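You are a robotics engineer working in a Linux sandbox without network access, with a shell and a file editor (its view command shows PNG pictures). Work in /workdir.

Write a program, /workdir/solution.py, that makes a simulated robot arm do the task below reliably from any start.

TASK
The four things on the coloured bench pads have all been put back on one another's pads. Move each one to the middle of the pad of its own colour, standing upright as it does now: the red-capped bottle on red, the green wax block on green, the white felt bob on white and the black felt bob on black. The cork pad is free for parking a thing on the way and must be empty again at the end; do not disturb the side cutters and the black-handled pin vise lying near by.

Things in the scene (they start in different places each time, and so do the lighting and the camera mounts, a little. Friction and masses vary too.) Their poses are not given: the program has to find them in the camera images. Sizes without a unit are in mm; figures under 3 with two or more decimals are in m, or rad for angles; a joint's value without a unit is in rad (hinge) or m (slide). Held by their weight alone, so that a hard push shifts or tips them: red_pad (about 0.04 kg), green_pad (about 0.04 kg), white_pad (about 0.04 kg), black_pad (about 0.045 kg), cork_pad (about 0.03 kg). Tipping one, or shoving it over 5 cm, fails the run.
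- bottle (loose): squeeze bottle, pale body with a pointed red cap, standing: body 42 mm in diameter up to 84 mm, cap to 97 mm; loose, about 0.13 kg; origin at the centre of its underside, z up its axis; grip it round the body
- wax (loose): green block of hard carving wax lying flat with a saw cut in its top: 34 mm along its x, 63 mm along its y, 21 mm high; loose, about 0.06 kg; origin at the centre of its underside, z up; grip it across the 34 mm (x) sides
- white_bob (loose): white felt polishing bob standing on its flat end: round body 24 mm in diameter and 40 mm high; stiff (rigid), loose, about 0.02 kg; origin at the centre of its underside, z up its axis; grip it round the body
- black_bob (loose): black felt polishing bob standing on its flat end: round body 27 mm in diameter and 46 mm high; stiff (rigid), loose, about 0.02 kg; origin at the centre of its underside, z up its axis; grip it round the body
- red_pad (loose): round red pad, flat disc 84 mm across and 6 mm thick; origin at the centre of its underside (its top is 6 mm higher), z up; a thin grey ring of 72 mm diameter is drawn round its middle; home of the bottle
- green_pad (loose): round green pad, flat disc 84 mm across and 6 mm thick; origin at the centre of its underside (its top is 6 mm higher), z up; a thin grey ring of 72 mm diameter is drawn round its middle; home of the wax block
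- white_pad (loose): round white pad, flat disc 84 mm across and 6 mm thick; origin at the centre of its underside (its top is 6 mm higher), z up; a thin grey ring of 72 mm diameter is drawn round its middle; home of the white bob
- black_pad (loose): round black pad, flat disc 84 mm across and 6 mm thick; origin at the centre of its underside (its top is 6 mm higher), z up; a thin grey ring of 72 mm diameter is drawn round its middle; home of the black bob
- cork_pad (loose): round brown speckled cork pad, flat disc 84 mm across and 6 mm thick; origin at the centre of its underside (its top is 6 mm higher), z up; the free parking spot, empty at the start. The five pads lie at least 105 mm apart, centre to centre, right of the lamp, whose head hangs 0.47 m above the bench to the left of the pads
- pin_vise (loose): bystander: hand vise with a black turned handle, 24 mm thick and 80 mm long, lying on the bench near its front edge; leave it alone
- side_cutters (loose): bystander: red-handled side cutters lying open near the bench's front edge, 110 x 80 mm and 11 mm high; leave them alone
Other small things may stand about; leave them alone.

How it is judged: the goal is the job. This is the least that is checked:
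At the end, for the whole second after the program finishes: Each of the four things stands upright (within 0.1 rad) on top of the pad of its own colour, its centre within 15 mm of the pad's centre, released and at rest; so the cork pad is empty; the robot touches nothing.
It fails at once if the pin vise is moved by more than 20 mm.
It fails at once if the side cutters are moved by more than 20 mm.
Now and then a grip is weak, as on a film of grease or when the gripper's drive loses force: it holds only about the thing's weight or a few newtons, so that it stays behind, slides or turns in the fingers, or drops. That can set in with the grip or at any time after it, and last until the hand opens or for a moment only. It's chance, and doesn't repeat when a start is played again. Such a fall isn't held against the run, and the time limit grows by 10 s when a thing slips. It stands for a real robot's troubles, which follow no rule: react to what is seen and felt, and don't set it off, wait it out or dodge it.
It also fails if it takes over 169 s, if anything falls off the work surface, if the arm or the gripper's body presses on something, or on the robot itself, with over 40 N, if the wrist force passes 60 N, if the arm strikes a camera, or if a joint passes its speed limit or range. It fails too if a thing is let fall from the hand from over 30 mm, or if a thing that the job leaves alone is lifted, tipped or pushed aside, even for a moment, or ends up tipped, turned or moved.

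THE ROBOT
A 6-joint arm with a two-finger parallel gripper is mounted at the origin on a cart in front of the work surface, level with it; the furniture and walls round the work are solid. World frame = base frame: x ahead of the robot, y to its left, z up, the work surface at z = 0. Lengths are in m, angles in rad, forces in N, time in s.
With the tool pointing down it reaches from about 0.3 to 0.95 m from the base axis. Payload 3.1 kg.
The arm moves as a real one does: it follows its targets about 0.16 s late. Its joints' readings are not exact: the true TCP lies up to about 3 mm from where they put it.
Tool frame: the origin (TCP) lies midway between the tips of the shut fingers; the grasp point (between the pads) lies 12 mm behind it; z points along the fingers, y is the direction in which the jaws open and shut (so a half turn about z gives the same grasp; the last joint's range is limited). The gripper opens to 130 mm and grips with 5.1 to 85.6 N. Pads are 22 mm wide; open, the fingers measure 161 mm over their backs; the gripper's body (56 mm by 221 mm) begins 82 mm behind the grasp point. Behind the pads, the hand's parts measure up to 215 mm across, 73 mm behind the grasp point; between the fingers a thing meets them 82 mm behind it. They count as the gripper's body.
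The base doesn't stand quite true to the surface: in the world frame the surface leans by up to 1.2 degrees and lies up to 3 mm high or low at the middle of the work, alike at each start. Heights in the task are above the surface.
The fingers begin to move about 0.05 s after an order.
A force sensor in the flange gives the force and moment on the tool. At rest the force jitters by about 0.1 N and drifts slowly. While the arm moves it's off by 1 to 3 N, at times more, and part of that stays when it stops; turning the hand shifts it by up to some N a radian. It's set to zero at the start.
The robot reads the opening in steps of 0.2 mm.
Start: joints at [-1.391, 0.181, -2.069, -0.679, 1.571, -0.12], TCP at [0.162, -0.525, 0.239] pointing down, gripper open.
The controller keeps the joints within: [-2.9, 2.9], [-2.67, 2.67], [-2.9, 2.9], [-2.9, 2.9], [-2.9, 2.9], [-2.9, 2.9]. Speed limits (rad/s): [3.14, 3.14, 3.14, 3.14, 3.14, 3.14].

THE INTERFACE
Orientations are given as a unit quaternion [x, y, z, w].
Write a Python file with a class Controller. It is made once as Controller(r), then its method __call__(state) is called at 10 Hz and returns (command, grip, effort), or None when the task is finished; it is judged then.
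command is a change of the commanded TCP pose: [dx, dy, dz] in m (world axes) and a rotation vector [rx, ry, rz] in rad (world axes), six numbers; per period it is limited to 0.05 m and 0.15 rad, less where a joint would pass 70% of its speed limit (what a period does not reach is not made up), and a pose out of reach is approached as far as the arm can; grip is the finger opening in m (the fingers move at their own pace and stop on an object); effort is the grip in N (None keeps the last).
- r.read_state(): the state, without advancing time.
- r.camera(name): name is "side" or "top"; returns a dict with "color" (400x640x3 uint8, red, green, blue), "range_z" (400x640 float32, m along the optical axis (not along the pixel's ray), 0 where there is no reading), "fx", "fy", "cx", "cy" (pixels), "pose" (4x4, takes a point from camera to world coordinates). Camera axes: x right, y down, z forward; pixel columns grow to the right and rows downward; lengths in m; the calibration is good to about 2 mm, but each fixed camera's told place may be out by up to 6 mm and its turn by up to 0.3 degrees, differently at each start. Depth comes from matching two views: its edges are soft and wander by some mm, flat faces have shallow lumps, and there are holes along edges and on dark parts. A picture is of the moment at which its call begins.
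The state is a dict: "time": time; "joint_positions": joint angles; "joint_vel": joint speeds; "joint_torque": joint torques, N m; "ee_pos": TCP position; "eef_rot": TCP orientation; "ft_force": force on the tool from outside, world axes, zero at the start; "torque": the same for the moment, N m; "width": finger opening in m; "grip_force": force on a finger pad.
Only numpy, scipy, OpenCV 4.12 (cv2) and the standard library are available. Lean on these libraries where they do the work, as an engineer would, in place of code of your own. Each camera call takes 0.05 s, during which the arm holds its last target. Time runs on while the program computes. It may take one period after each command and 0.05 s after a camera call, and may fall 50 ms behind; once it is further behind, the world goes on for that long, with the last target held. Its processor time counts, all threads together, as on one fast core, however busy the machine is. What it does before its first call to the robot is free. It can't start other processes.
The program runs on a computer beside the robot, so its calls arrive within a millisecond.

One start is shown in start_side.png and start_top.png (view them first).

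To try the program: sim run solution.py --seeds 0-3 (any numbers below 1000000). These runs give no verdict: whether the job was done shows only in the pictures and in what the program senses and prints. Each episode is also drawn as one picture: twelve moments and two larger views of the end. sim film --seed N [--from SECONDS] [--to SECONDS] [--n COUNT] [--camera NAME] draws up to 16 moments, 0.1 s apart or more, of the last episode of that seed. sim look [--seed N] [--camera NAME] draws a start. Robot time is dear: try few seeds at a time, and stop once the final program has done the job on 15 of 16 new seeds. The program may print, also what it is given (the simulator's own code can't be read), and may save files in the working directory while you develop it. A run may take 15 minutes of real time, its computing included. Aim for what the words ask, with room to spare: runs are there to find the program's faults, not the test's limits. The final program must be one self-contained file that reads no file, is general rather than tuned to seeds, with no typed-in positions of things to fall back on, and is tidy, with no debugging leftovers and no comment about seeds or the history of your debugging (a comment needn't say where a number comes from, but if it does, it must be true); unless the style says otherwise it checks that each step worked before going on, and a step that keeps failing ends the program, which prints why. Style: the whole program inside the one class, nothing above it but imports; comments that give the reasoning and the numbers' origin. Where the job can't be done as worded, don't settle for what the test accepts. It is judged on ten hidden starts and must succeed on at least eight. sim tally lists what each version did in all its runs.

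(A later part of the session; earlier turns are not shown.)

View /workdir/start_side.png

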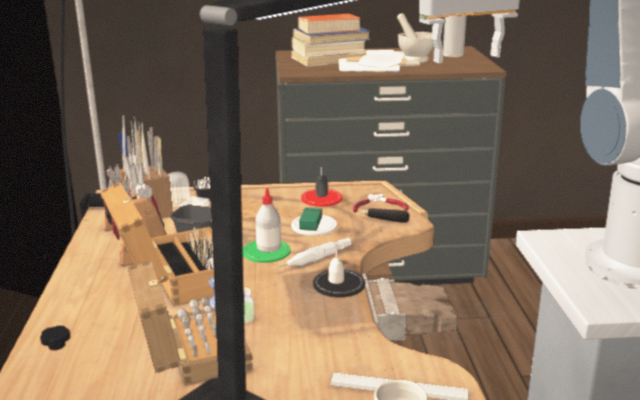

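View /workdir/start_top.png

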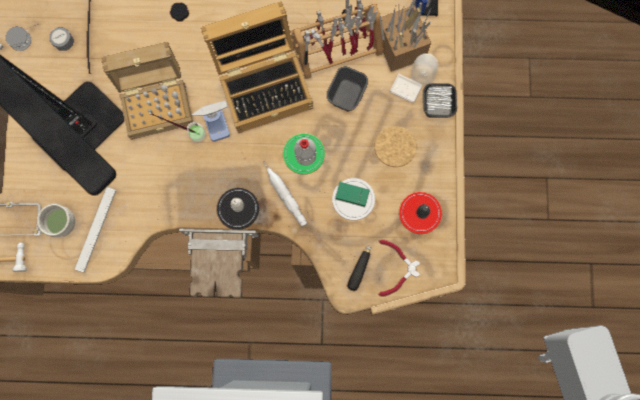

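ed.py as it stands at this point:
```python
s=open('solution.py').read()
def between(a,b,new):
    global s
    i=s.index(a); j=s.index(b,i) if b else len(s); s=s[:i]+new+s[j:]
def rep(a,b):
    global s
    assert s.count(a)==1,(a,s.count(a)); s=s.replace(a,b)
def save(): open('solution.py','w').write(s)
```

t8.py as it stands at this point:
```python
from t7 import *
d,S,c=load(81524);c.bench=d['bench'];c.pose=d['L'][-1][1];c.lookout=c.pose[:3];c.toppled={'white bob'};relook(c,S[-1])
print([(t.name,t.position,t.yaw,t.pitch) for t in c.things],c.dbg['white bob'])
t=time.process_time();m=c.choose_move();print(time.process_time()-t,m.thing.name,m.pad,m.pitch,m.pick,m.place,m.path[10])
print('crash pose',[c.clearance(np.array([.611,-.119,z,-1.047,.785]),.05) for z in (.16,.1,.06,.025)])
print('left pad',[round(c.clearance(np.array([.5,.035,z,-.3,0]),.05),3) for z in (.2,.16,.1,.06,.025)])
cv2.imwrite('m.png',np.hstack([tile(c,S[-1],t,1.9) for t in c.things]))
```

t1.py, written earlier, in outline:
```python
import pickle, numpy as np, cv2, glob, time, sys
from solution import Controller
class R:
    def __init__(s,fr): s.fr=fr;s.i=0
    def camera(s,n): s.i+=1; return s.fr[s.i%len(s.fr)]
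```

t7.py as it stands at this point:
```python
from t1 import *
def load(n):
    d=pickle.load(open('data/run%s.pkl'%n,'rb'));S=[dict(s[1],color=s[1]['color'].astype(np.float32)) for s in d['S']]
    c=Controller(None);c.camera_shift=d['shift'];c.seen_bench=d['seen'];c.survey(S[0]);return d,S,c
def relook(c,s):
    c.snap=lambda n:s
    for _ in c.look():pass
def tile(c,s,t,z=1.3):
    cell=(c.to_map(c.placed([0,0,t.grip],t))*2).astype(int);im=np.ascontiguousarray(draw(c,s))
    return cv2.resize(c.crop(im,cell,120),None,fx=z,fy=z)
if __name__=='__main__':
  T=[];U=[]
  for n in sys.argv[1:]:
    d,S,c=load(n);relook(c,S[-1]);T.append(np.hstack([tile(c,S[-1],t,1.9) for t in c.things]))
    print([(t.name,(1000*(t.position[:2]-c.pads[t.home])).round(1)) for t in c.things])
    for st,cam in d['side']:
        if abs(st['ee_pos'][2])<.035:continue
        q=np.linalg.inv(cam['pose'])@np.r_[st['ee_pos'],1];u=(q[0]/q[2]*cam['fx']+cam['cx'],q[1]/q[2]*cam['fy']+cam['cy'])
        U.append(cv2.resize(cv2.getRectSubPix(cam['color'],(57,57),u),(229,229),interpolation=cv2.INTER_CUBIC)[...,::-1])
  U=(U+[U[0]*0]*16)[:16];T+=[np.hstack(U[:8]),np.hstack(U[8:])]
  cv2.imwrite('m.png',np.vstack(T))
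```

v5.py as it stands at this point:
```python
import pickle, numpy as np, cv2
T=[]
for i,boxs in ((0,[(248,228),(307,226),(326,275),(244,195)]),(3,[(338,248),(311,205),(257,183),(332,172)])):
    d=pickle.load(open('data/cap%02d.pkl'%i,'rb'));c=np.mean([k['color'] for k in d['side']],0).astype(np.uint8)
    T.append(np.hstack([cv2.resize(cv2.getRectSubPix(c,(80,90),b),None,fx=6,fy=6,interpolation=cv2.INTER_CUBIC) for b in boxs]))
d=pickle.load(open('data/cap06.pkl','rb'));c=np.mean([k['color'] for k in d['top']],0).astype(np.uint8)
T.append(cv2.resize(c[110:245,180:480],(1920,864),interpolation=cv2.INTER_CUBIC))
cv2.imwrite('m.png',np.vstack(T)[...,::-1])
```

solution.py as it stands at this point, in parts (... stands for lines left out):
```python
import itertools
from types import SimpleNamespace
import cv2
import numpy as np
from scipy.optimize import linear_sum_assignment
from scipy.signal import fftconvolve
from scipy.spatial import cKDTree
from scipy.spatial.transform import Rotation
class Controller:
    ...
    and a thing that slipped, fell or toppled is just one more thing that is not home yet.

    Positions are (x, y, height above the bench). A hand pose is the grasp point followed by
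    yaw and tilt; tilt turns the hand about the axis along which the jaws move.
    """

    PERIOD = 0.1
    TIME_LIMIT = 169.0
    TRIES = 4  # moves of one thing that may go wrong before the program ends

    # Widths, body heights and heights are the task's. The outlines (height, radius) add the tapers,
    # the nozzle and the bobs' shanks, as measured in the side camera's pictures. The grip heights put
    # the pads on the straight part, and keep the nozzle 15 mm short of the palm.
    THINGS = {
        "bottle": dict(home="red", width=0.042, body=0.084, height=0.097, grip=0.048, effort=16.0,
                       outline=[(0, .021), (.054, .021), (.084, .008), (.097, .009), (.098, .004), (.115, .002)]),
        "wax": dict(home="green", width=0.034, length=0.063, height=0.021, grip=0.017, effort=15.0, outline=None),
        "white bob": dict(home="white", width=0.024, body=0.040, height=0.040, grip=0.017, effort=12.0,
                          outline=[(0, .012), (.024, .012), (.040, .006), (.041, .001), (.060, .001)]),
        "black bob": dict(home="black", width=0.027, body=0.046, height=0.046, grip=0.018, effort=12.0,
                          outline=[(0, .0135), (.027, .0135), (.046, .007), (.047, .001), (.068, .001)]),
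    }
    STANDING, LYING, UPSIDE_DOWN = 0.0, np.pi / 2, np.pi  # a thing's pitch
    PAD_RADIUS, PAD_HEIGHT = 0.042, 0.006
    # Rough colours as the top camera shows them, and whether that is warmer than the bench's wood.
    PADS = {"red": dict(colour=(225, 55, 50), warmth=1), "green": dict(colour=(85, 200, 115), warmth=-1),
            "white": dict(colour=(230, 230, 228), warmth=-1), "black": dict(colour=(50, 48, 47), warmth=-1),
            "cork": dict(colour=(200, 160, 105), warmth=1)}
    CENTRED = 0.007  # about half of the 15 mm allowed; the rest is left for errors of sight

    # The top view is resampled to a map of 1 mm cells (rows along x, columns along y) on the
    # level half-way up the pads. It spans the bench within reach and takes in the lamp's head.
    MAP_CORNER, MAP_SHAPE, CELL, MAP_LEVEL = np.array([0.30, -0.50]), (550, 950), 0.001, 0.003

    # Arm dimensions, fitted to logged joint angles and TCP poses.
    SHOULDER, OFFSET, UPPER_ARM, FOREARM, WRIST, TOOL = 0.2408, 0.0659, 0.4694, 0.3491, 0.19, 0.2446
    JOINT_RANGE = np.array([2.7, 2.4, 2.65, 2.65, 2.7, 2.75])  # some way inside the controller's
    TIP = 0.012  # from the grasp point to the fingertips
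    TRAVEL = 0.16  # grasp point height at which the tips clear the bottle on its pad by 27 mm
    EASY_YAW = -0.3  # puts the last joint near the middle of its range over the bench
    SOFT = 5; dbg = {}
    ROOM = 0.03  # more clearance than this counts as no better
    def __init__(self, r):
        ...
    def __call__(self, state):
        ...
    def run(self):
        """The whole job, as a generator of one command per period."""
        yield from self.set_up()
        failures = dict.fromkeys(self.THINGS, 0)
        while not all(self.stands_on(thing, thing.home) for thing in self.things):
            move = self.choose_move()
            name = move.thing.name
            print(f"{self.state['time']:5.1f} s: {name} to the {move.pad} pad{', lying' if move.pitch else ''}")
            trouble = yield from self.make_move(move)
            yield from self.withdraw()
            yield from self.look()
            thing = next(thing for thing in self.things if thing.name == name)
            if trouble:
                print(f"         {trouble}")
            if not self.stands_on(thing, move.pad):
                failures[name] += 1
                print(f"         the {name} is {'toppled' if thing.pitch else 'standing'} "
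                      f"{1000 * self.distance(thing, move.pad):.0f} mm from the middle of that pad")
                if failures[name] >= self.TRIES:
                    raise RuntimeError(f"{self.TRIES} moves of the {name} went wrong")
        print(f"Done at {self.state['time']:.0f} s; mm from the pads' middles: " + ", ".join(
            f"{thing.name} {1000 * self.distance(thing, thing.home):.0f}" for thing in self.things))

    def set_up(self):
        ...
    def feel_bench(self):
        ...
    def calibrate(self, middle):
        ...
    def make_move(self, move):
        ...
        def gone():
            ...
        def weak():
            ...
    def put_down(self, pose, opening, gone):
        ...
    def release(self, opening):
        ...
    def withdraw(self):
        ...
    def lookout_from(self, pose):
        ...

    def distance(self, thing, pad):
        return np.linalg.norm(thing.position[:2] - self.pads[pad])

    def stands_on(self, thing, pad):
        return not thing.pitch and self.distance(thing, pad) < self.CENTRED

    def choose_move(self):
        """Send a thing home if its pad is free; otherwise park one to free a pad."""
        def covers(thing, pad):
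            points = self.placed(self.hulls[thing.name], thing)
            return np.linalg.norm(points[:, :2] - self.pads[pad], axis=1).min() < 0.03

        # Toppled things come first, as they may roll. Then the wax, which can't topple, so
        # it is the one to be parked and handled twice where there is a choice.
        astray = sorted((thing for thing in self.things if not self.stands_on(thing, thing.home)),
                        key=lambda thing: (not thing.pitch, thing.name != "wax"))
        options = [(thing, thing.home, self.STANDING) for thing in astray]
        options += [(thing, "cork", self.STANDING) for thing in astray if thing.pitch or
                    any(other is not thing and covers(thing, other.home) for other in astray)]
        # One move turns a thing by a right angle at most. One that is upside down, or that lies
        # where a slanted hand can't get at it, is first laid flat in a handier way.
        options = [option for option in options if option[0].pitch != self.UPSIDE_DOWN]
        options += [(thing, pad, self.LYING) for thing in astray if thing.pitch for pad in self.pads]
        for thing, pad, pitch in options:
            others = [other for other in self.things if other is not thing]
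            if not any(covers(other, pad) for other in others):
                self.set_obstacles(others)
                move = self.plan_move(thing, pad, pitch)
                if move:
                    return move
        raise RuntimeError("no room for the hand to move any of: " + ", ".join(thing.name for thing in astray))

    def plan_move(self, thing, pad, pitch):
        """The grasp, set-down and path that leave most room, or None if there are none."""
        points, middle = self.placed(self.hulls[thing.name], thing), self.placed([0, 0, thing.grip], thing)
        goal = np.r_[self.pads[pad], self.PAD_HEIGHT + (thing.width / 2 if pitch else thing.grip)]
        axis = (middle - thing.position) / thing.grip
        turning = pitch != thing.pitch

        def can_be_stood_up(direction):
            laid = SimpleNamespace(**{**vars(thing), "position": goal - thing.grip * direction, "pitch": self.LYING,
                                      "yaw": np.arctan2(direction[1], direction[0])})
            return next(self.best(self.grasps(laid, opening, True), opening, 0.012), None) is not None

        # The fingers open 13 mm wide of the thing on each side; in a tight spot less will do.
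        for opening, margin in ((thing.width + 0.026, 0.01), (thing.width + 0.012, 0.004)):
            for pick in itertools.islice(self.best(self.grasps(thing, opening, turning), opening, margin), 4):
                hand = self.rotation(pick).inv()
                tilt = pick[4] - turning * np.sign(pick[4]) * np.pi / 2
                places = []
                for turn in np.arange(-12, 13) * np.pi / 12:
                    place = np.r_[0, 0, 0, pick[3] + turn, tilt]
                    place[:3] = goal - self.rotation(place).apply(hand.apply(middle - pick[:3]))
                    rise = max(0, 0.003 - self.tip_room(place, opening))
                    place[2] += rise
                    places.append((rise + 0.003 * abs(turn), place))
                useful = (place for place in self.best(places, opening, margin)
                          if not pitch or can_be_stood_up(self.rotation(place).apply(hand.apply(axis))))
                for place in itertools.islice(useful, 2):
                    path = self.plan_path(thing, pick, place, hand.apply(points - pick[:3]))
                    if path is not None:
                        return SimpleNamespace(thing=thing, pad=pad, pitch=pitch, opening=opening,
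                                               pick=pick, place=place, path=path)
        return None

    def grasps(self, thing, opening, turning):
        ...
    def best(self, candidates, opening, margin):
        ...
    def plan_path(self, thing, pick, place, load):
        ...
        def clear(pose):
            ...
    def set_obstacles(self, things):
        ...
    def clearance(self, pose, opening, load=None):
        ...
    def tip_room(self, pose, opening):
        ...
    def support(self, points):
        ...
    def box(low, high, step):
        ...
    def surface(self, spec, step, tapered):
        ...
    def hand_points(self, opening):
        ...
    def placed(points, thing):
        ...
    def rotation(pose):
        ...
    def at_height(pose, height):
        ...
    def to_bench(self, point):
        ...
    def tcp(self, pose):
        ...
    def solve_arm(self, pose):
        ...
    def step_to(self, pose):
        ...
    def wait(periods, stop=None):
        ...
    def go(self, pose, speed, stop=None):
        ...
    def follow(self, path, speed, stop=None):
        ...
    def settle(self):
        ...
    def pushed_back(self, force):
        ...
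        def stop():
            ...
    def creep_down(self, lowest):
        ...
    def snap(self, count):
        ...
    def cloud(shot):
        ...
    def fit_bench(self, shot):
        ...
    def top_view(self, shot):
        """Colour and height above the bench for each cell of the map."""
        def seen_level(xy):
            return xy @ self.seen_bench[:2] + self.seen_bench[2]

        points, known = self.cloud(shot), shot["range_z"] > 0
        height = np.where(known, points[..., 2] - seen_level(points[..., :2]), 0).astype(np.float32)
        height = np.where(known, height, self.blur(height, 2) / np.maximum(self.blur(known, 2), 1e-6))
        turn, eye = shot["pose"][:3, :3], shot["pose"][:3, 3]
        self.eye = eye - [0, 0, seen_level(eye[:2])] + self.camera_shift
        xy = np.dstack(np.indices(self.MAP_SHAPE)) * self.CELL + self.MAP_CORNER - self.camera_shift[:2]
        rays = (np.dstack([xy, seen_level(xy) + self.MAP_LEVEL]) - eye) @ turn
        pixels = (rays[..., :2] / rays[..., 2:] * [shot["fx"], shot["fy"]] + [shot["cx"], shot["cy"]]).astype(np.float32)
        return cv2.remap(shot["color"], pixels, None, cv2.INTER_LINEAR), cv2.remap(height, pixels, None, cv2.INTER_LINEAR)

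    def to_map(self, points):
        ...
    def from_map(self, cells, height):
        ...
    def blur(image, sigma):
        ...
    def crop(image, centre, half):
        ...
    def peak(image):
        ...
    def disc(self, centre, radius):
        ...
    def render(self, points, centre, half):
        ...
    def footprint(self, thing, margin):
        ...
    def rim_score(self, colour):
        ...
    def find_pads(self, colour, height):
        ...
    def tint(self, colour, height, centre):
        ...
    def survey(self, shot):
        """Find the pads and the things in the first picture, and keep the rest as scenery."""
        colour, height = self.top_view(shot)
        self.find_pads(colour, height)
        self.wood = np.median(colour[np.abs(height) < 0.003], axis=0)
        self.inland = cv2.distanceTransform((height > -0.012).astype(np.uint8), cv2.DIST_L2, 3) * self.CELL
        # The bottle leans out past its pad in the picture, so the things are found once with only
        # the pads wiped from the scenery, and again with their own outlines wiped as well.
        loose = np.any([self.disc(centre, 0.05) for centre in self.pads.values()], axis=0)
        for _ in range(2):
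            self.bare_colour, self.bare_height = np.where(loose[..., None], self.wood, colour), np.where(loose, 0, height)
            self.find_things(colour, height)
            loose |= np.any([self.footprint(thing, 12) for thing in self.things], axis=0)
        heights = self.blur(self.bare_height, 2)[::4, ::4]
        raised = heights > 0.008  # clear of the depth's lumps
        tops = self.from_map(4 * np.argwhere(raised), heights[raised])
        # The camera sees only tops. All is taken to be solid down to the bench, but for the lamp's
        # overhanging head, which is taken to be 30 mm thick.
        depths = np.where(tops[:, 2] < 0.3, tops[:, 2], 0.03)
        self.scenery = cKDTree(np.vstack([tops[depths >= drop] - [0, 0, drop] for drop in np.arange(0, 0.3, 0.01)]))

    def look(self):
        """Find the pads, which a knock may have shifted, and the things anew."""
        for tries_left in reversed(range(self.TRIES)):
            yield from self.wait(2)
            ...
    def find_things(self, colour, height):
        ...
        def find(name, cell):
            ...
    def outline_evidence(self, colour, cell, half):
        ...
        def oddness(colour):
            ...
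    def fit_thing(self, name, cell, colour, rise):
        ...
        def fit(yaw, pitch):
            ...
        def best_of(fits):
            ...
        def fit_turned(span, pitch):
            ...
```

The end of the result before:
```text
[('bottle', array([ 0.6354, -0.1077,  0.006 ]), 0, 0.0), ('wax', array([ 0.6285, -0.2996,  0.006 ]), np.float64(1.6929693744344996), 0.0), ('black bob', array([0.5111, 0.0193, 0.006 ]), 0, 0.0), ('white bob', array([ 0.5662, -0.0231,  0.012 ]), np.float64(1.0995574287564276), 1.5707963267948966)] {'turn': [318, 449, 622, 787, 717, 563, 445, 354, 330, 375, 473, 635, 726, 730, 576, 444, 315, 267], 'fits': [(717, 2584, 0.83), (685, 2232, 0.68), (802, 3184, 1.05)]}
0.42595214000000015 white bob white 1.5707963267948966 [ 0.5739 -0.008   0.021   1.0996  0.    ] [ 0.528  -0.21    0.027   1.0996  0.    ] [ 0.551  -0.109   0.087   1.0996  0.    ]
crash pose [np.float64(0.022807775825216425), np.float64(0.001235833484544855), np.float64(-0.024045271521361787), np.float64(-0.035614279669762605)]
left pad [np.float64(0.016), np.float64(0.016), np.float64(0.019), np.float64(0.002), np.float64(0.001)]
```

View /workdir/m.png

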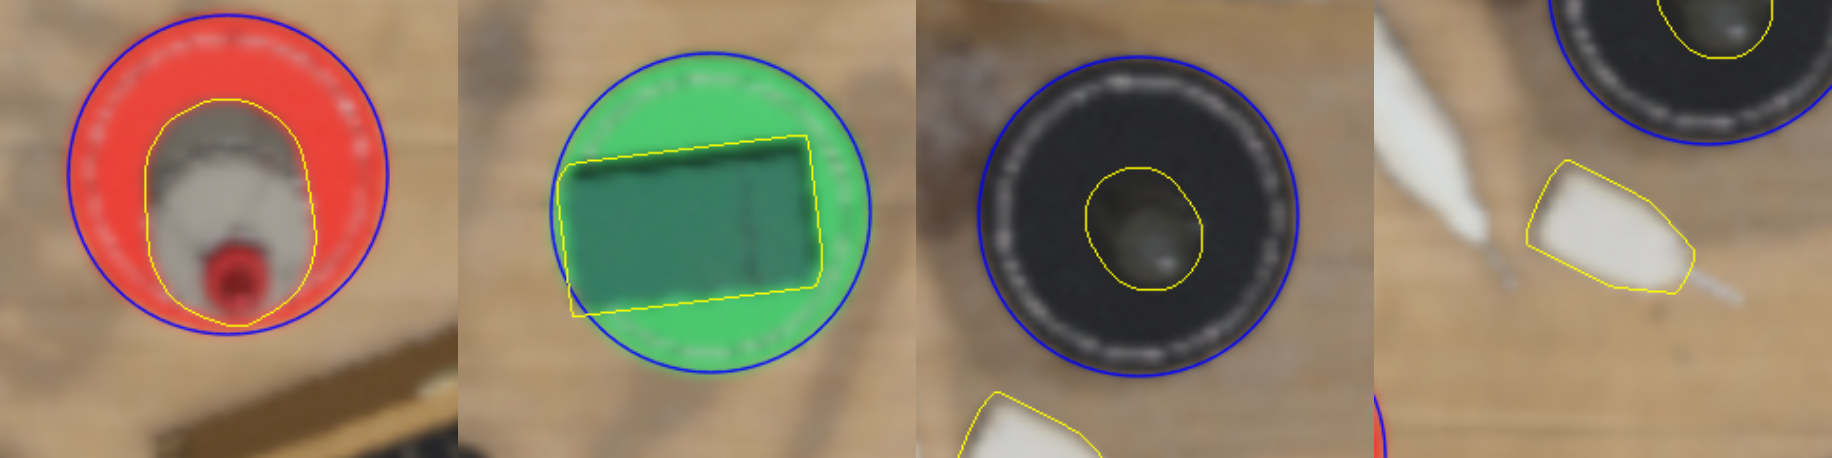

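```bash
cd /workdir; cat > ed7.py <<'E'
from ed import *
between('''        heights = self.blur(self.bare_height, 2)''','''        self.scenery = cKD''','''        # The camera sees only tops. All is taken to be solid down to the bench, but for the lamp's
        # overhanging head, which is taken to be 30 mm thick. Round the head, depth runs softly
        # down to the bench; those readings are of nothing.
        heights = np.where(self.bare_height > self.OVERHANG, self.bare_height, self.blur(self.bare_height, 2))[::4, ::4]
        nearby = cv2.dilate(heights, np.ones((11, 11)))
        raised = (heights > 0.008) & ((nearby < self.OVERHANG) | (heights > nearby - 0.04))  # 8 mm clears the lumps
        tops = self.from_map(4 * np.argwhere(raised), heights[raised])
        depths = np.where(tops[:, 2] < self.OVERHANG, tops[:, 2], 0.03)
''')
rep("np.arange(0, 0.3, 0.01)","np.arange(0, self.OVERHANG, 0.01)")
rep("    # Arm dimensions,","    OVERHANG = 0.3  # above the tool racks and below the lamp's head\n\n    # Arm dimensions,")
rep("0.001, 0.003\n\n    OVERHANG","0.001, 0.003\n    OVERHANG")
save()
E
python3 ed7.py; python3 t8.py | tail -2
cat > mc.py <<'E'
from t1 import *
import copy
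from multiprocessing import Pool
def job(a):
    k,mode=a
    d=pickle.load(open('data/cap%02d.pkl'%k,'rb'));c=Controller(R(d['top']));shot=c.snap(4);c.seen_bench=c.fit_bench(shot);c.survey(shot)
    c.bench=np.array([0.002,-.01,.001]);c.lookout=np.array([.162,-.525,.245]);rng=np.random.default_rng(k);slots=np.array(list(c.pads.values()));out=[]
    for rep in range(8 if mode=='n' else 14):
        c.pose=np.r_[c.lookout,-.3,0]
        P=slots[rng.permutation(5)]+rng.uniform(-.007,.007,(5,2));c.pads=dict(zip(c.PADS,P))
        while True:
            pm=rng.permutation(4)
            if all(pm!=np.arange(4)):break
        homes=[t.home for t in c.things]
        for t,j in zip(c.things,pm):
            t.position=np.r_[c.pads[homes[j]]+rng.uniform(-.007,.007,2),.006];t.pitch=0.;t.yaw=rng.uniform(0,np.pi) if not t.outline else 0
        n=0;tilt=0;tm=0;hi=0;drop=rng.integers(5) if mode=='d' else -1;info=''
        try:
            while not all(c.stands_on(t,t.home) for t in c.things):
                t0=time.process_time();m=c.choose_move();tm=max(tm,time.process_time()-t0);t=m.thing;tilt+=abs(m.pick[4])>0;hi=max(hi,m.path[0,2]-m.pick[2])
                if n==drop:
                    for _ in range(50):
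                        t.pitch=c.LYING if t.outline else 0.;t.yaw=rng.uniform(0,2*np.pi);xy=m.path[rng.integers(21),:2]+rng.normal(0,.02,2)
                        t.position=np.r_[xy,c.support(xy)+(t.width/2 if t.pitch else 0)];pts=c.placed(c.hulls[t.name],t);c.set_obstacles([o for o in c.things if o is not t])
                        if min(c.scenery.query(pts)[0].min(),c.neighbours.query(pts)[0].min())>.002:break
                    info='%s %s %.1f'%(t.name,xy.round(2),t.yaw)
                else:
                    ax=(c.rotation(m.place)*c.rotation(m.pick).inv()).apply(c.placed([0,0,1] if t.outline else [1,0,0],t)-t.position)
                    if t.outline: assert abs(ax[2]-np.cos(m.pitch))<1e-6,(ax,m.pitch)
                    t.pitch=m.pitch;t.yaw=np.arctan2(ax[1],ax[0]);t.position=np.r_[c.pads[m.pad],.006]
                    if m.pitch: t.position+=np.array([0,0,t.width/2])-t.grip*ax
                n+=1;c.pose=c.lookout_from(m.place)
                if n>12: raise RuntimeError('loop')
            out.append((k,n,int(tilt),round(tm,1),round(hi,3),''))
        except RuntimeError as e: out.append((k,n,int(tilt),round(tm,1),round(hi,3),str(e)+' | '+info))
    return out
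if __name__=='__main__':
  for mode in sys.argv[1]:
    o=sum(Pool(4).map(job,[(k,mode) for k in range(12)]),[])
    print(mode,len(o),'moves',np.bincount([x[1] for x in o if not x[5]]),'tilted',np.bincount([x[2] for x in o]),'max plan s',max(x[3] for x in o),'lift',np.percentile([x[4] for x in o],[50,90,100]))
    for x in o:
        if x[5]:print(x)
E
time OPENBLAS_NUM_THREADS=1 python3 mc.py nd
```

```text
crash pose [np.float64(0.022807775825216425), np.float64(0.001235833484544855), np.float64(-0.024577869758567843), np.float64(-0.03587356439011409)]
left pad [0.03, 0.03, np.float64(0.019), np.float64(0.002), np.float64(0.001)]
n 96 moves [ 0  0  0  0  0 68 28] tilted [90  6] max plan s 0.6 lift [0.101 0.116 0.141]
d 168 moves [ 0  0  0  0  0 15 96 50  3] tilted [56 97 15] max plan s 3.5 lift [0.101 0.109 0.141]
(2, 5, 0, 0.4, np.float64(0.101), 'no room for the hand to move any of: wax | wax [ 0.52 -0.03] 1.1')
(3, 6, 0, 0.3, np.float64(0.101), 'no room for the hand to move any of: black bob | black bob [ 0.54 -0.25] 1.0')
(4, 4, 0, 0.3, np.float64(0.075), 'no room for the hand to move any of: bottle, wax | bottle [ 0.61 -0.15] 4.2')
(8, 4, 0, 0.2, np.float64(0.066), 'no room for the hand to move any of: wax | wax [ 0.46 -0.29] 5.1')

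real	1m44.398s
user	6m42.432s
sys	0m3.247s
```

```bash
cd /workdir; (cat solution.py wrap.txt drop.txt; echo "DROP=['white bob','black bob','bottle']") > devdrop.py
(cat solution.py wrap.txt lay.txt; echo "LAY=[('white bob',(.60,-.205)),('black bob','here')]") > devlay.py
sim run devdrop.py --seeds 6 > o1.txt & sim run devlay.py --seeds 5; wait; cat o1.txt
```

```text
seed 5: stopped at 20.57 s: the arm or the gripper's body pressed on something with over 40 N (arm wrist2 on pliers_rack_c0) (20.57 s, 2.31 s of it while the program computed)
  peaks (forces smoothed over 0.04 s; joint_speed as a share of its limit): {'wrist_N': 7.16, 'joint_speed': 0.48}
  printed:
          pick [ 0.611 -0.119  0.025 -0.262  0.524] place [ 0.602 -0.205  0.021  0.262 -1.047] via [ 0.607 -0.162  0.1  ]
seed 5 drawn, picture: /workdir/pics/film_20_5.png
1 run
seed 6: ran (105.99 s, 5.29 s of it while the program computed)
  peaks (forces smoothed over 0.04 s; joint_speed as a share of its limit): {'wrist_N': 15.68, 'joint_speed': 0.48}
  printed:
      9.7 s: wax to the cork pad
          pick [ 0.483 -0.354  0.023 -0.541  0.   ] place [ 0.502  0.016  0.023 -0.541  0.   ] via [ 0.553 -0.172  0.124]
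     27.9 s: bottle to the red pad
          pick [ 0.623 -0.107  0.054 -0.262  0.   ] place [ 0.484 -0.353  0.054 -0.262  0.   ] via [ 0.58  -0.245  0.12 ]
       DROP at 34.9 [ 0.608 -0.181  0.12  -0.262  0.   ]
             it slipped out of the fingers
             the bottle is toppled 169 mm from the middle of that pad
     38.4 s: bottle to the red pad
          pick [ 0.576 -0.273  0.025  0.89   0.785] place [ 0.487 -0.35   0.054  0.89  -0.785] via [ 0.531 -0.311  0.13 ]
     53.2 s: wax to the green pad
          pick [ 0.502  0.015  0.023 -0.541  0.   ] place [ 0.627 -0.108  0.023 -0.279  0.   ] via [ 0.565 -0.046  0.064]
     67.6 s: black bob to the cork pad
          pick [ 0.63  -0.296  0.024 -0.262  0.   ] place [ 0.502  0.015  0.024 -0.262  0.   ] via [ 0.566 -0.14   0.089]
       DROP at 76.3 [ 0.541 -0.081  0.089 -0.262  0.   ]
             it slipped out of the fingers
             the black bob is toppled 128 mm from the middle of that pad
     80.1 s: white bob to the white pad
          pick [ 0.521 -0.216  0.023 -1.047  0.   ] place [ 0.628 -0.297  0.023 -0.785  0.   ] via [ 0.574 -0.257  0.063]
       DROP at 86.8 [ 0.57  -0.253  0.063 -0.928  0.   ]
             it slipped out of the fingers
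             the white bob is standing 72 mm from the middle of that pad
     90.5 s: white bob to the white pad
          pick [ 0.572 -0.252  0.021  0.     0.   ] place [ 0.628 -0.297  0.027  0.     0.   ] via [ 0.6   -0.275  0.067]
    Stopped at 104 s: no room for the hand to move any of: black bob
    log 14469 shift [ 1.8 -0.9  0. ] bench [ 0.0047 -0.0118  0.    ] at middle 4.8
seed 6 drawn, picture: /workdir/pics/film_21_6.png
1 run
```

View /workdir/pics/film_20_5.png

View /workdir/pics/film_21_6.png

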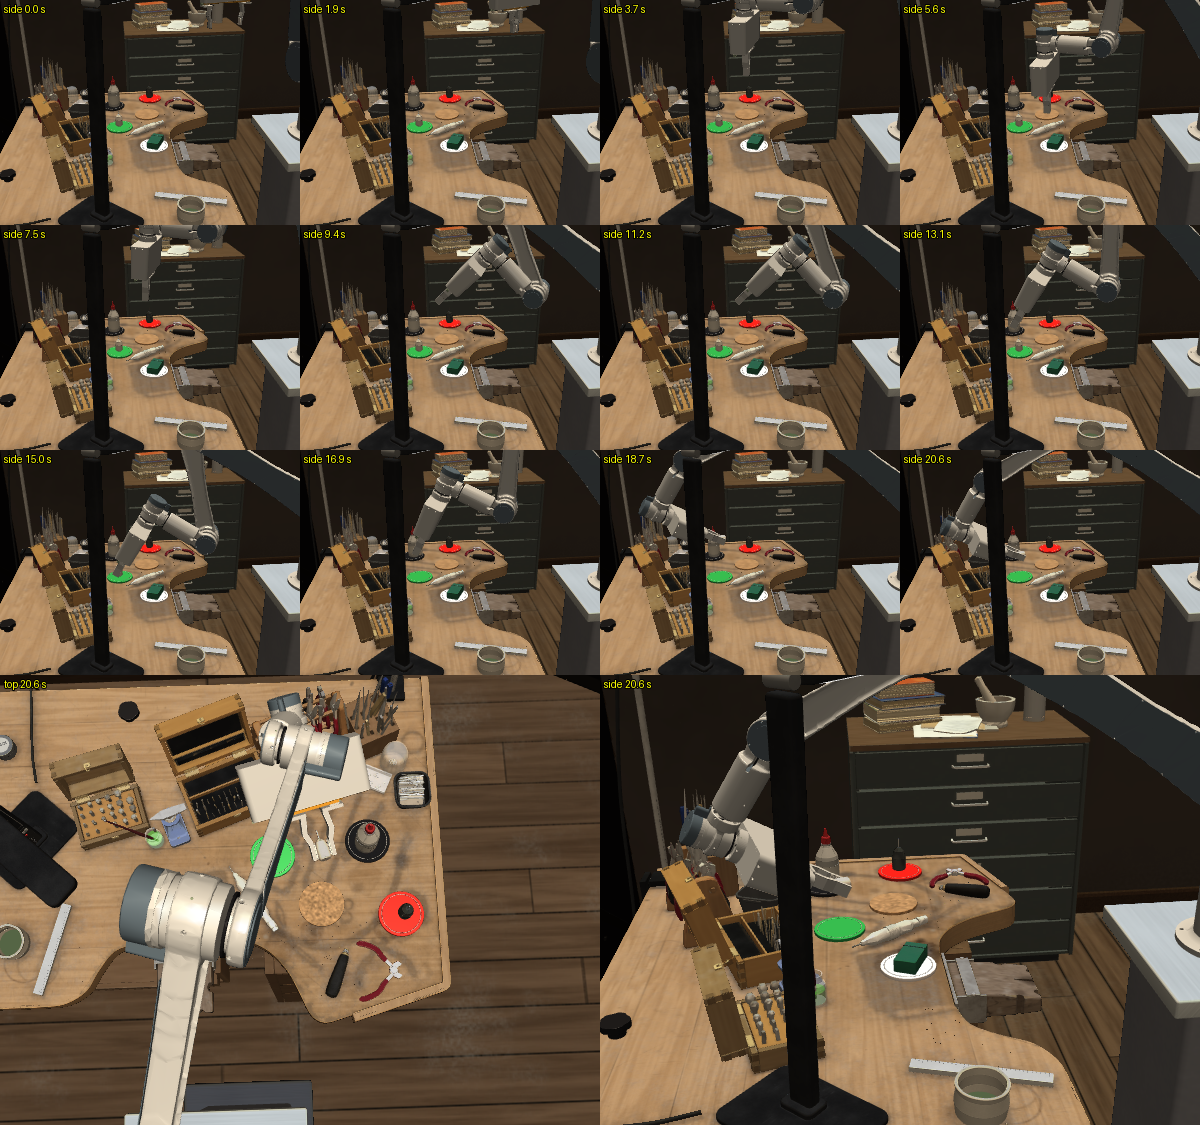

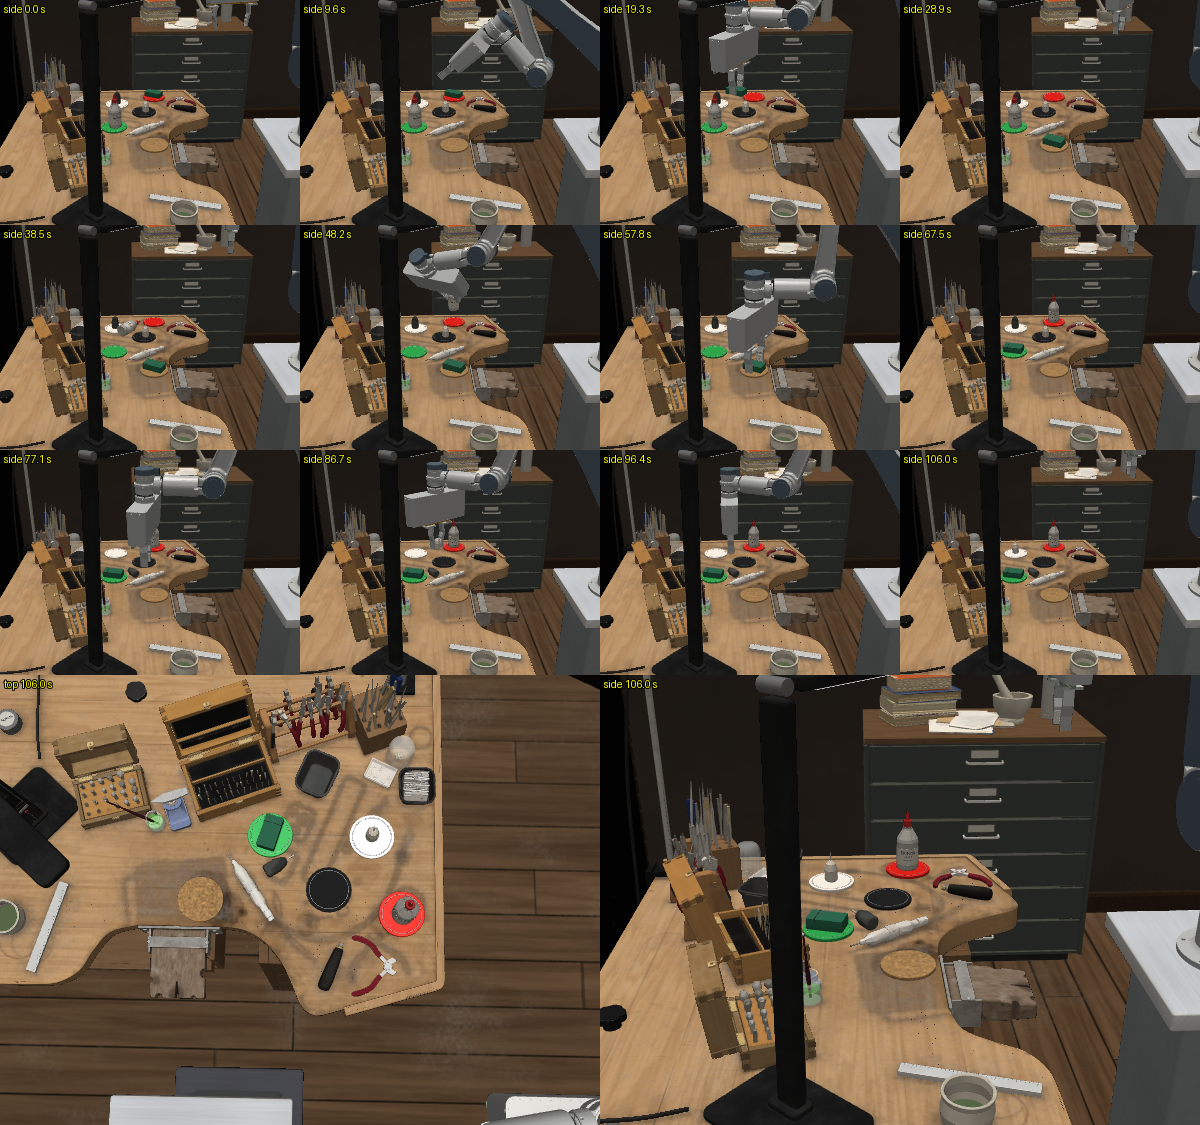

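```bash
cd /workdir; cat > ed8.py <<'E'
from ed import *
rep("(550, 950)","(720, 950)")
rep("It spans the bench within reach and takes in the lamp's head.","It spans the arm's reach ahead and takes in the lamp's head.")
rep('''        return cv2.remap(shot["color"], pixels, None, cv2.INTER_LINEAR), cv2.remap(height, pixels, None, cv2.INTER_LINEAR)''',
'''        # What is out of the picture is taken to be as tall as the tool racks.
        return (cv2.remap(shot["color"], pixels, None, cv2.INTER_LINEAR),
                cv2.remap(height, pixels, None, cv2.INTER_LINEAR, borderValue=0.2))''')
rep('''        depths = np.where(tops[:, 2] < self.OVERHANG, tops[:, 2], 0.03)
''','''        # Thin tools stick up from the tall racks, where the depth smooths them away.
        solid = tops[:, 2] < self.OVERHANG
        tops[solid, 2] += np.clip(tops[solid, 2] - 0.07, 0, 0.05)
        depths = np.where(solid, tops[:, 2], 0.03)
''')
save()
E
python3 ed8.py
cat > t9.py <<'E'
from t7 import *
d,S,c=load(14469);c.bench=d['bench'];c.pose=d['L'][-1][1];c.lookout=c.pose[:3];relook(c,S[-1])
print([(t.name,t.position,t.yaw,t.pitch) for t in c.things],c.dbg['black bob'])
t=c.things[2];c.set_obstacles([o for o in c.things if o is not t])
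for turning in(0,1):
  for op in(.053,.039):
    for cost,p in c.grasps(t,op,turning):
        pts=c.rotation(p).apply(c.hand_points(op))+p[:3];a=c.scenery.query(pts)[0];b=c.neighbours.query(pts)[0]
        if abs(p[3])<1.6:print(turning,op,p,'%.4f'%c.clearance(p,op),'scen %.4f'%a.min(),pts[a.argmin()],'nb %.4f'%b.min(),pts[b.argmin()])
print('crash',[round(c.clearance(np.array([.602,-.205,z,.262,-1.047]),.05),3) for z in (.16,.1,.06,.021)])
try: m=c.choose_move();print(m.pad,m.pitch,m.pick,m.place)
except RuntimeError as e:print(e)
im=np.ascontiguousarray(draw(c,S[-1]))
for p in c.scenery.data[c.scenery.data[:,2]<.011]:
    q=(c.to_map(p)*2).astype(int);cv2.circle(im,(int(q[1]),int(q[0])),1,(255,0,0),-1)
cv2.imwrite('m.png',im[100:1300,100:1500])
E
python3 t9.py
```

View /workdir/m.png

```text
[('bottle', array([ 0.4848, -0.3544,  0.006 ]), 0, 0.0), ('wax', array([ 0.6284, -0.1089,  0.006 ]), np.float64(2.844886680750757), 0.0), ('black bob', array([ 0.552 , -0.1028,  0.0135]), np.float64(5.340707511102648), 1.5707963267948966), ('white bob', array([ 0.6282, -0.297 ,  0.006 ]), 0, 0.0)] {'turn': [533, 370, 332, 452, 632, 849, 972, 963, 761, 526, 347, 306, 404, 603, 829, 1082, 985, 750], 'fits': [(776, 2900, 0.69), (712, 1812, 0.58), (1105, 4092, 0.91)]}
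0 0.053 [ 0.5625 -0.1173  0.025  -0.9425 -0.5585] 0.0025 scen 0.0313 [ 0.5234 -0.1264  0.0207] nb 0.0025 [ 0.5967 -0.1014  0.0158]
0 0.053 [ 0.5625 -0.1173  0.0237 -0.9425 -0.2967] 0.0024 scen 0.0313 [ 0.5244 -0.1277  0.0154] nb 0.0024 [ 0.598  -0.1032  0.0167]
0 0.053 [ 0.5625 -0.1173  0.021  -0.9425  0.    ] 0.0025 scen 0.0336 [ 0.5261 -0.1302  0.009 ] nb 0.0025 [ 0.5989 -0.1045  0.017 ]
0 0.053 [ 0.5625 -0.1173  0.0215 -0.9425  0.2967] 0.0023 scen 0.0355 [ 0.5257 -0.1296  0.0222] nb 0.0023 [ 0.5966 -0.1013  0.0111]
0 0.053 [ 0.5625 -0.1173  0.025  -0.9425  0.5585] 0.0018 scen 0.0355 [ 0.5234 -0.1264  0.0294] nb 0.0018 [ 0.5932 -0.1145  0.0207]
0 0.039 [ 0.5625 -0.1173  0.025  -0.9425 -0.5585] 0.0022 scen 0.0309 [ 0.5291 -0.1223  0.0207] nb 0.0022 [ 0.5935 -0.109   0.0226]
0 0.039 [ 0.5625 -0.1173  0.0237 -0.9425 -0.2967] 0.0031 scen 0.0309 [ 0.53   -0.1236  0.0154] nb 0.0031 [ 0.5937 -0.1092  0.0243]
0 0.039 [ 0.5625 -0.1173  0.021  -0.9425  0.    ] 0.0026 scen 0.0332 [ 0.5318 -0.1261  0.009 ] nb 0.0026 [ 0.5933 -0.1086  0.017 ]
0 0.039 [ 0.5625 -0.1173  0.0215 -0.9425  0.2967] 0.0020 scen 0.0352 [ 0.5314 -0.1255  0.0222] nb 0.0020 [ 0.5937 -0.1092  0.0209]
0 0.039 [ 0.5625 -0.1173  0.0211 -0.9425  0.5585] 0.0019 scen 0.0330 [ 0.5291 -0.1223  0.0255] nb 0.0022 [ 0.596  -0.1124  0.0168]
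1 0.053 [ 0.5625 -0.1173  0.0245 -0.9425 -1.0472] 0.0015 scen 0.0063 [ 0.7019 -0.1212  0.0413] nb 0.0015 [ 0.5933 -0.1146  0.021 ]
1 0.053 [ 0.5625 -0.1173  0.025  -0.9425 -0.925 ] 0.0020 scen 0.0150 [ 0.7003 -0.119   0.052 ] nb 0.0020 [ 0.5935 -0.1149  0.0234]
1 0.053 [ 0.5625 -0.1173  0.0253 -0.9425 -0.7854] 0.0014 scen 0.0257 [ 0.6977 -0.1153  0.0634] nb 0.0014 [ 0.5935 -0.1149  0.026 ]
1 0.053 [ 0.5625 -0.1173  0.0252 -0.9425 -0.6458] 0.0017 scen 0.0316 [ 0.5232 -0.1261  0.0222] nb 0.0017 [ 0.5934 -0.1147  0.0282]
1 0.053 [ 0.5625 -0.1173  0.0249 -0.9425 -0.5236] 0.0025 scen 0.0312 [ 0.5235 -0.1265  0.02  ] nb 0.0025 [ 0.5969 -0.1017  0.0159]
1 0.039 [ 0.5625 -0.1173  0.0205 -0.9425 -1.0472] 0.0021 scen 0.0047 [ 0.7019 -0.1212  0.0373] nb 0.0021 [ 0.594  -0.1096  0.0234]
1 0.039 [ 0.5625 -0.1173  0.0202 -0.9425 -0.925 ] 0.0031 scen 0.0111 [ 0.7003 -0.119   0.0472] nb 0.0031 [ 0.5937 -0.1092  0.0245]
1 0.039 [ 0.5625 -0.1173  0.0253 -0.9425 -0.7854] 0.0030 scen 0.0257 [ 0.6977 -0.1153  0.0634] nb 0.0030 [ 0.5964 -0.1129  0.026 ]
1 0.039 [ 0.5625 -0.1173  0.0252 -0.9425 -0.6458] 0.0023 scen 0.0313 [ 0.5289 -0.122   0.0222] nb 0.0023 [ 0.5934 -0.1088  0.0218]
1 0.039 [ 0.5625 -0.1173  0.0249 -0.9425 -0.5236] 0.0023 scen 0.0308 [ 0.5291 -0.1224  0.02  ] nb 0.0023 [ 0.5936 -0.109   0.0229]
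crash [np.float64(-0.001), np.float64(-0.037), np.float64(-0.037), np.float64(-0.037)]
no room for the hand to move any of: black bob
```

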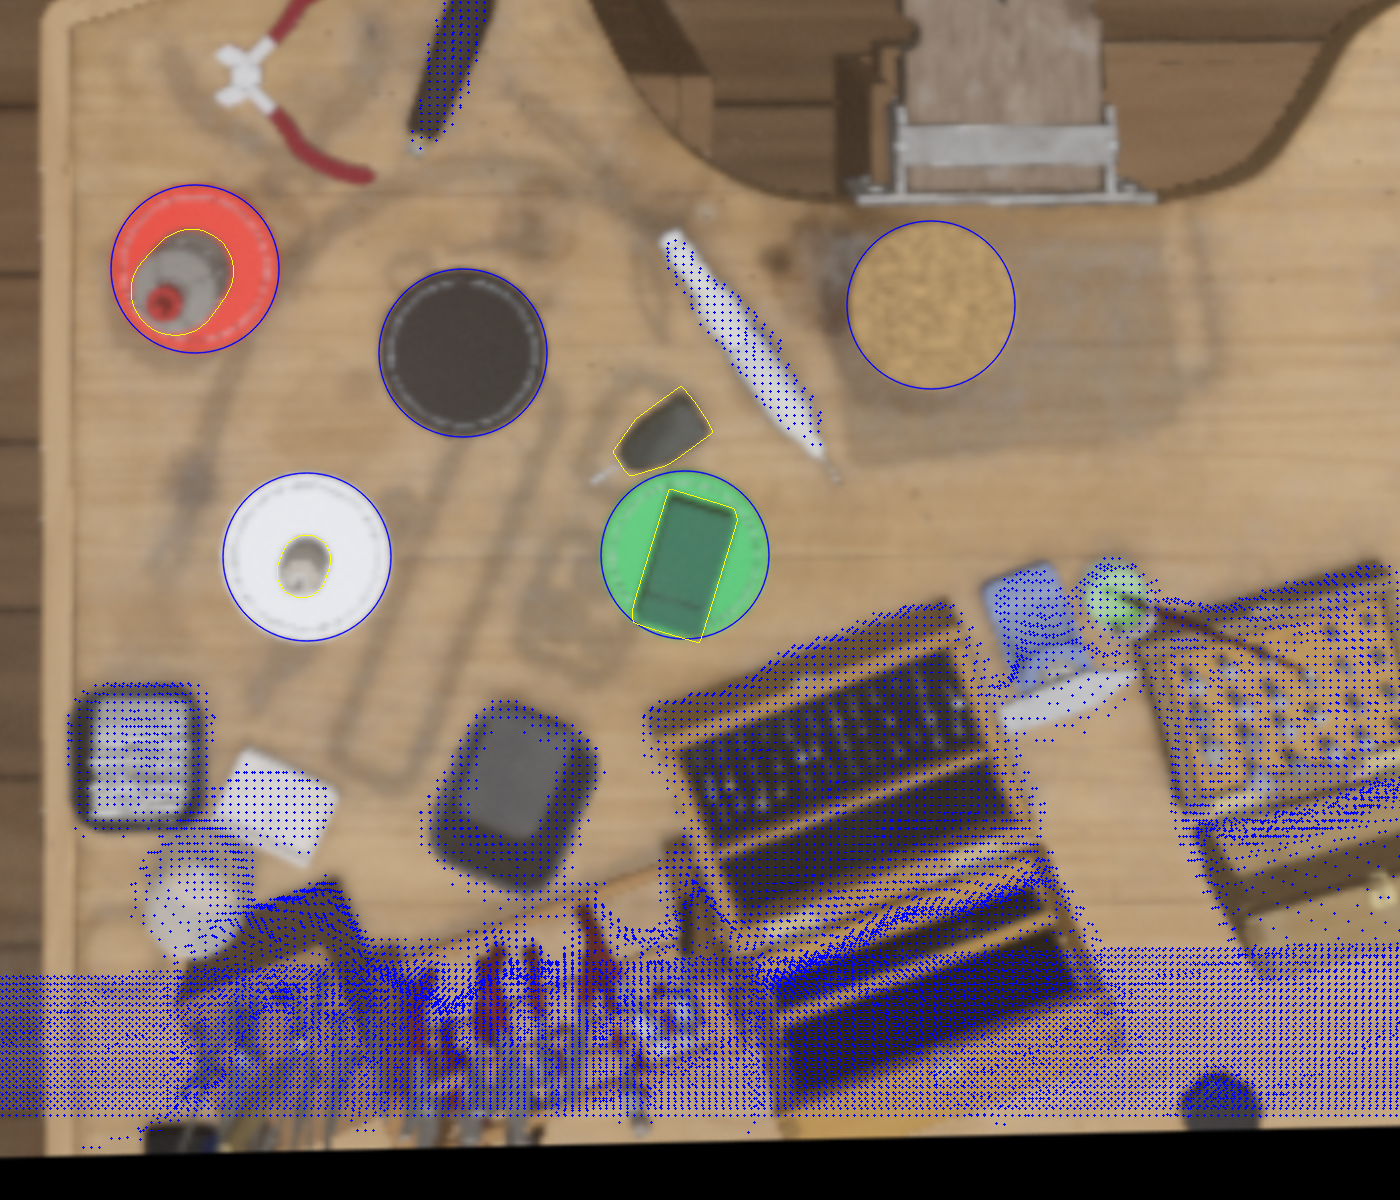

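```bash
cd /workdir; cat > ed9.py <<'E'
from ed import *
between('    def choose_move(','    def plan_move(','''    def covers(self, thing, pad):
        """Whether a thing is in the way of another that is to go on this pad."""
        points = self.placed(self.hulls[thing.name], thing)
        return np.linalg.norm(points[:, :2] - self.pads[pad], axis=1).min() < 0.03

    def choose_move(self):
        """Send a thing home if its pad is free; otherwise park one to free a pad."""
        # Fallen things come first, as they may roll. Then the wax, which can't topple, so
        # it is the one to be parked and handled twice where there is a choice.
        astray = sorted((thing for thing in self.things if not self.stands_on(thing, thing.home)),
                        key=lambda thing: (not thing.pitch, self.support(thing.position), thing.name != "wax"))
        options = [(thing, thing.home, self.STANDING) for thing in astray]
        options += [(thing, "cork", self.STANDING) for thing in astray if thing.pitch or
                    any(other is not thing and self.covers(thing, other.home) for other in astray)]
        # One move turns a thing by a right angle at most. One that is upside down, or that lies
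        # where a slanted hand can't get at it, is first laid flat in a handier way.
        options = [option for option in options if option[0].pitch != self.UPSIDE_DOWN]
        options += [(thing, pad, self.LYING) for thing in astray if thing.pitch for pad in self.pads]
        move = self.first_possible(options, self.things)
        # Failing all that, a neighbour has to make way, even one that is already home.
        for blocker in self.things:
            if not move:
                freed = self.first_possible([option for option in options if option[0] is not blocker],
                                            [thing for thing in self.things if thing is not blocker])
                spare = [pad for pad in self.pads if freed and pad != freed.pad and not self.covers(blocker, pad)]
                move = self.first_possible([(blocker, pad, self.STANDING) for pad in spare if not blocker.pitch], self.things)
        if not move:
            raise RuntimeError("no room for the hand to move any of: " + ", ".join(thing.name for thing in astray))
        return move

    def first_possible(self, options, things):
        """The plan for the first (thing, pad, pitch) that can be done among these things."""
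        for thing, pad, pitch in options:
            others = [other for other in things if other is not thing]
            if not any(self.covers(other, pad) for other in others):
                self.set_obstacles(others)
                move = self.plan_move(thing, pad, pitch)
                if move:
                    return move
        return None

''')
between('''        failures = dict.fromkeys''','''        print(f"Done at''','''        moves = dict.fromkeys(self.THINGS, 0)
        while not all(self.stands_on(thing, thing.home) for thing in self.things):
            move = self.choose_move()
            name = move.thing.name
            moves[name] += 1
            if moves[name] > self.MOVES:
                raise RuntimeError(f"the {name} is still not home after {self.MOVES} moves")
            print(f"{self.state['time']:5.1f} s: {name} to the {move.pad} pad{', lying' if move.pitch else ''}")
            trouble = yield from self.make_move(move)
            if trouble:
                print(f"         {trouble}")
            yield from self.withdraw()
            yield from self.look()
            thing = next(thing for thing in self.things if thing.name == name)
            if not self.stands_on(thing, move.pad):
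                print(f"         the {name} is {'toppled' if thing.pitch else 'upright'}, "
                      f"{1000 * self.distance(thing, move.pad):.0f} mm from the middle of that pad")
''')
between("    TIME_LIMIT = 169.0","\n    # Widths, body","""    TRIES = 4  # at a grip or a picture
    MOVES = 6  # of one thing, which needs two at most when nothing goes wrong
""")
rep('''        heights = np.where(self.bare_height > self.OVERHANG, self.bare_height, self.blur(self.bare_height, 2))[::4, ::4]
''','''        heights = np.where(self.bare_height > self.OVERHANG, self.bare_height, self.blur(self.bare_height, 2))
        # The side cutters are too thin to show in the depth, but their red handles give them away.
        red = (self.bare_colour[..., 0] > 1.8 * self.bare_colour[..., 1]) & (heights > -0.005)
        heights = np.where(red, np.maximum(heights, 0.011), heights)[::4, ::4]
''')
save()
E
python3 ed9.py; python3 t9.py | tail -1
cat > t10.py <<'E'
from t7 import *
import os
for f in sorted(glob.glob('data/run?????.pkl')):
    d,S,c=load(f[8:13]);o={'black bob':[],'white bob':[],'bottle':[]}
    for s in S[2:]:
        relook(c,s)
        for t in c.things:
            if t.outline and not t.pitch:
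                F=c.dbg[t.name]['fits'];o[t.name].append('%s%.0f/%.0f'%('*' if c.distance(t,t.home)<.01 else '',100*(F[1][0]/F[0][0]-1),100*(F[2][1]/F[0][1]-1)))
    print(f);[print('  ',k,' '.join(v)) for k,v in o.items()]
E
python3 t10.py
```

View /workdir/m.png

```text
cork 0.0 [ 0.6284 -0.1089  0.023  -0.2967  0.    ] [ 0.502   0.015   0.023  -0.2967  0.    ]
data/run14469.pkl
   black bob -7/-13 -10/-14 -13/-15 -10/-13
   white bob -11/-22 -11/-18 -9/-20 -12/-15 -11/-21 -10/-10 *-8/-12
   bottle -11/-32 *-14/-40 *-16/-43 *-15/-42 *-15/-41 *-15/-40
data/run64763.pkl
   black bob -6/-18 -5/-20 -8/-19 -7/-22 *-55/-24 *-66/-23 *-81/-28
   white bob -9/-12 -12/-20 *-8/-20 *-5/-16 *-5/-16 *-7/-19 *-8/-19
   bottle -11/-26 -9/-26 -11/-27 -8/-28 -11/-27 *-10/-37 *-10/-39
data/run64771.pkl
   black bob -6/-18 -8/-18 -6/-16 *-5/-15 *-15/-15 *-10/-14 *-9/-18
   white bob -5/-14 -6/-17 *-6/-16 *-11/-18 *-8/-21 *-8/-16 *-8/-16
   bottle -8/-30 -10/-31 -7/-29 -9/-31 *-8/-35 *-7/-33 *-8/-34
data/run64780.pkl
   black bob -5/-24 -4/-21 -6/-20 -6/-22 -7/-14 -7/-16 *-15/-14
   white bob -8/-9 -9/-13 -8/-12 -8/-14 -10/-13 *-4/-17 *-3/-15
   bottle -11/-31 -11/-30 *-5/-32 *-5/-29 *-6/-30 *-6/-28
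data/run81524.pkl
   black bob -4/-14 -3/-16 -3/-14 -3/-15 -6/-15 -6/-17 *-6/-13
   white bob -3/-15 -3/-11 -1/-8 -3/-12 -3/-12
   bottle -20/-34 -4/-27 -3/-22 *-9/-29 *-8/-29 *-12/-29 *-8/-27
```

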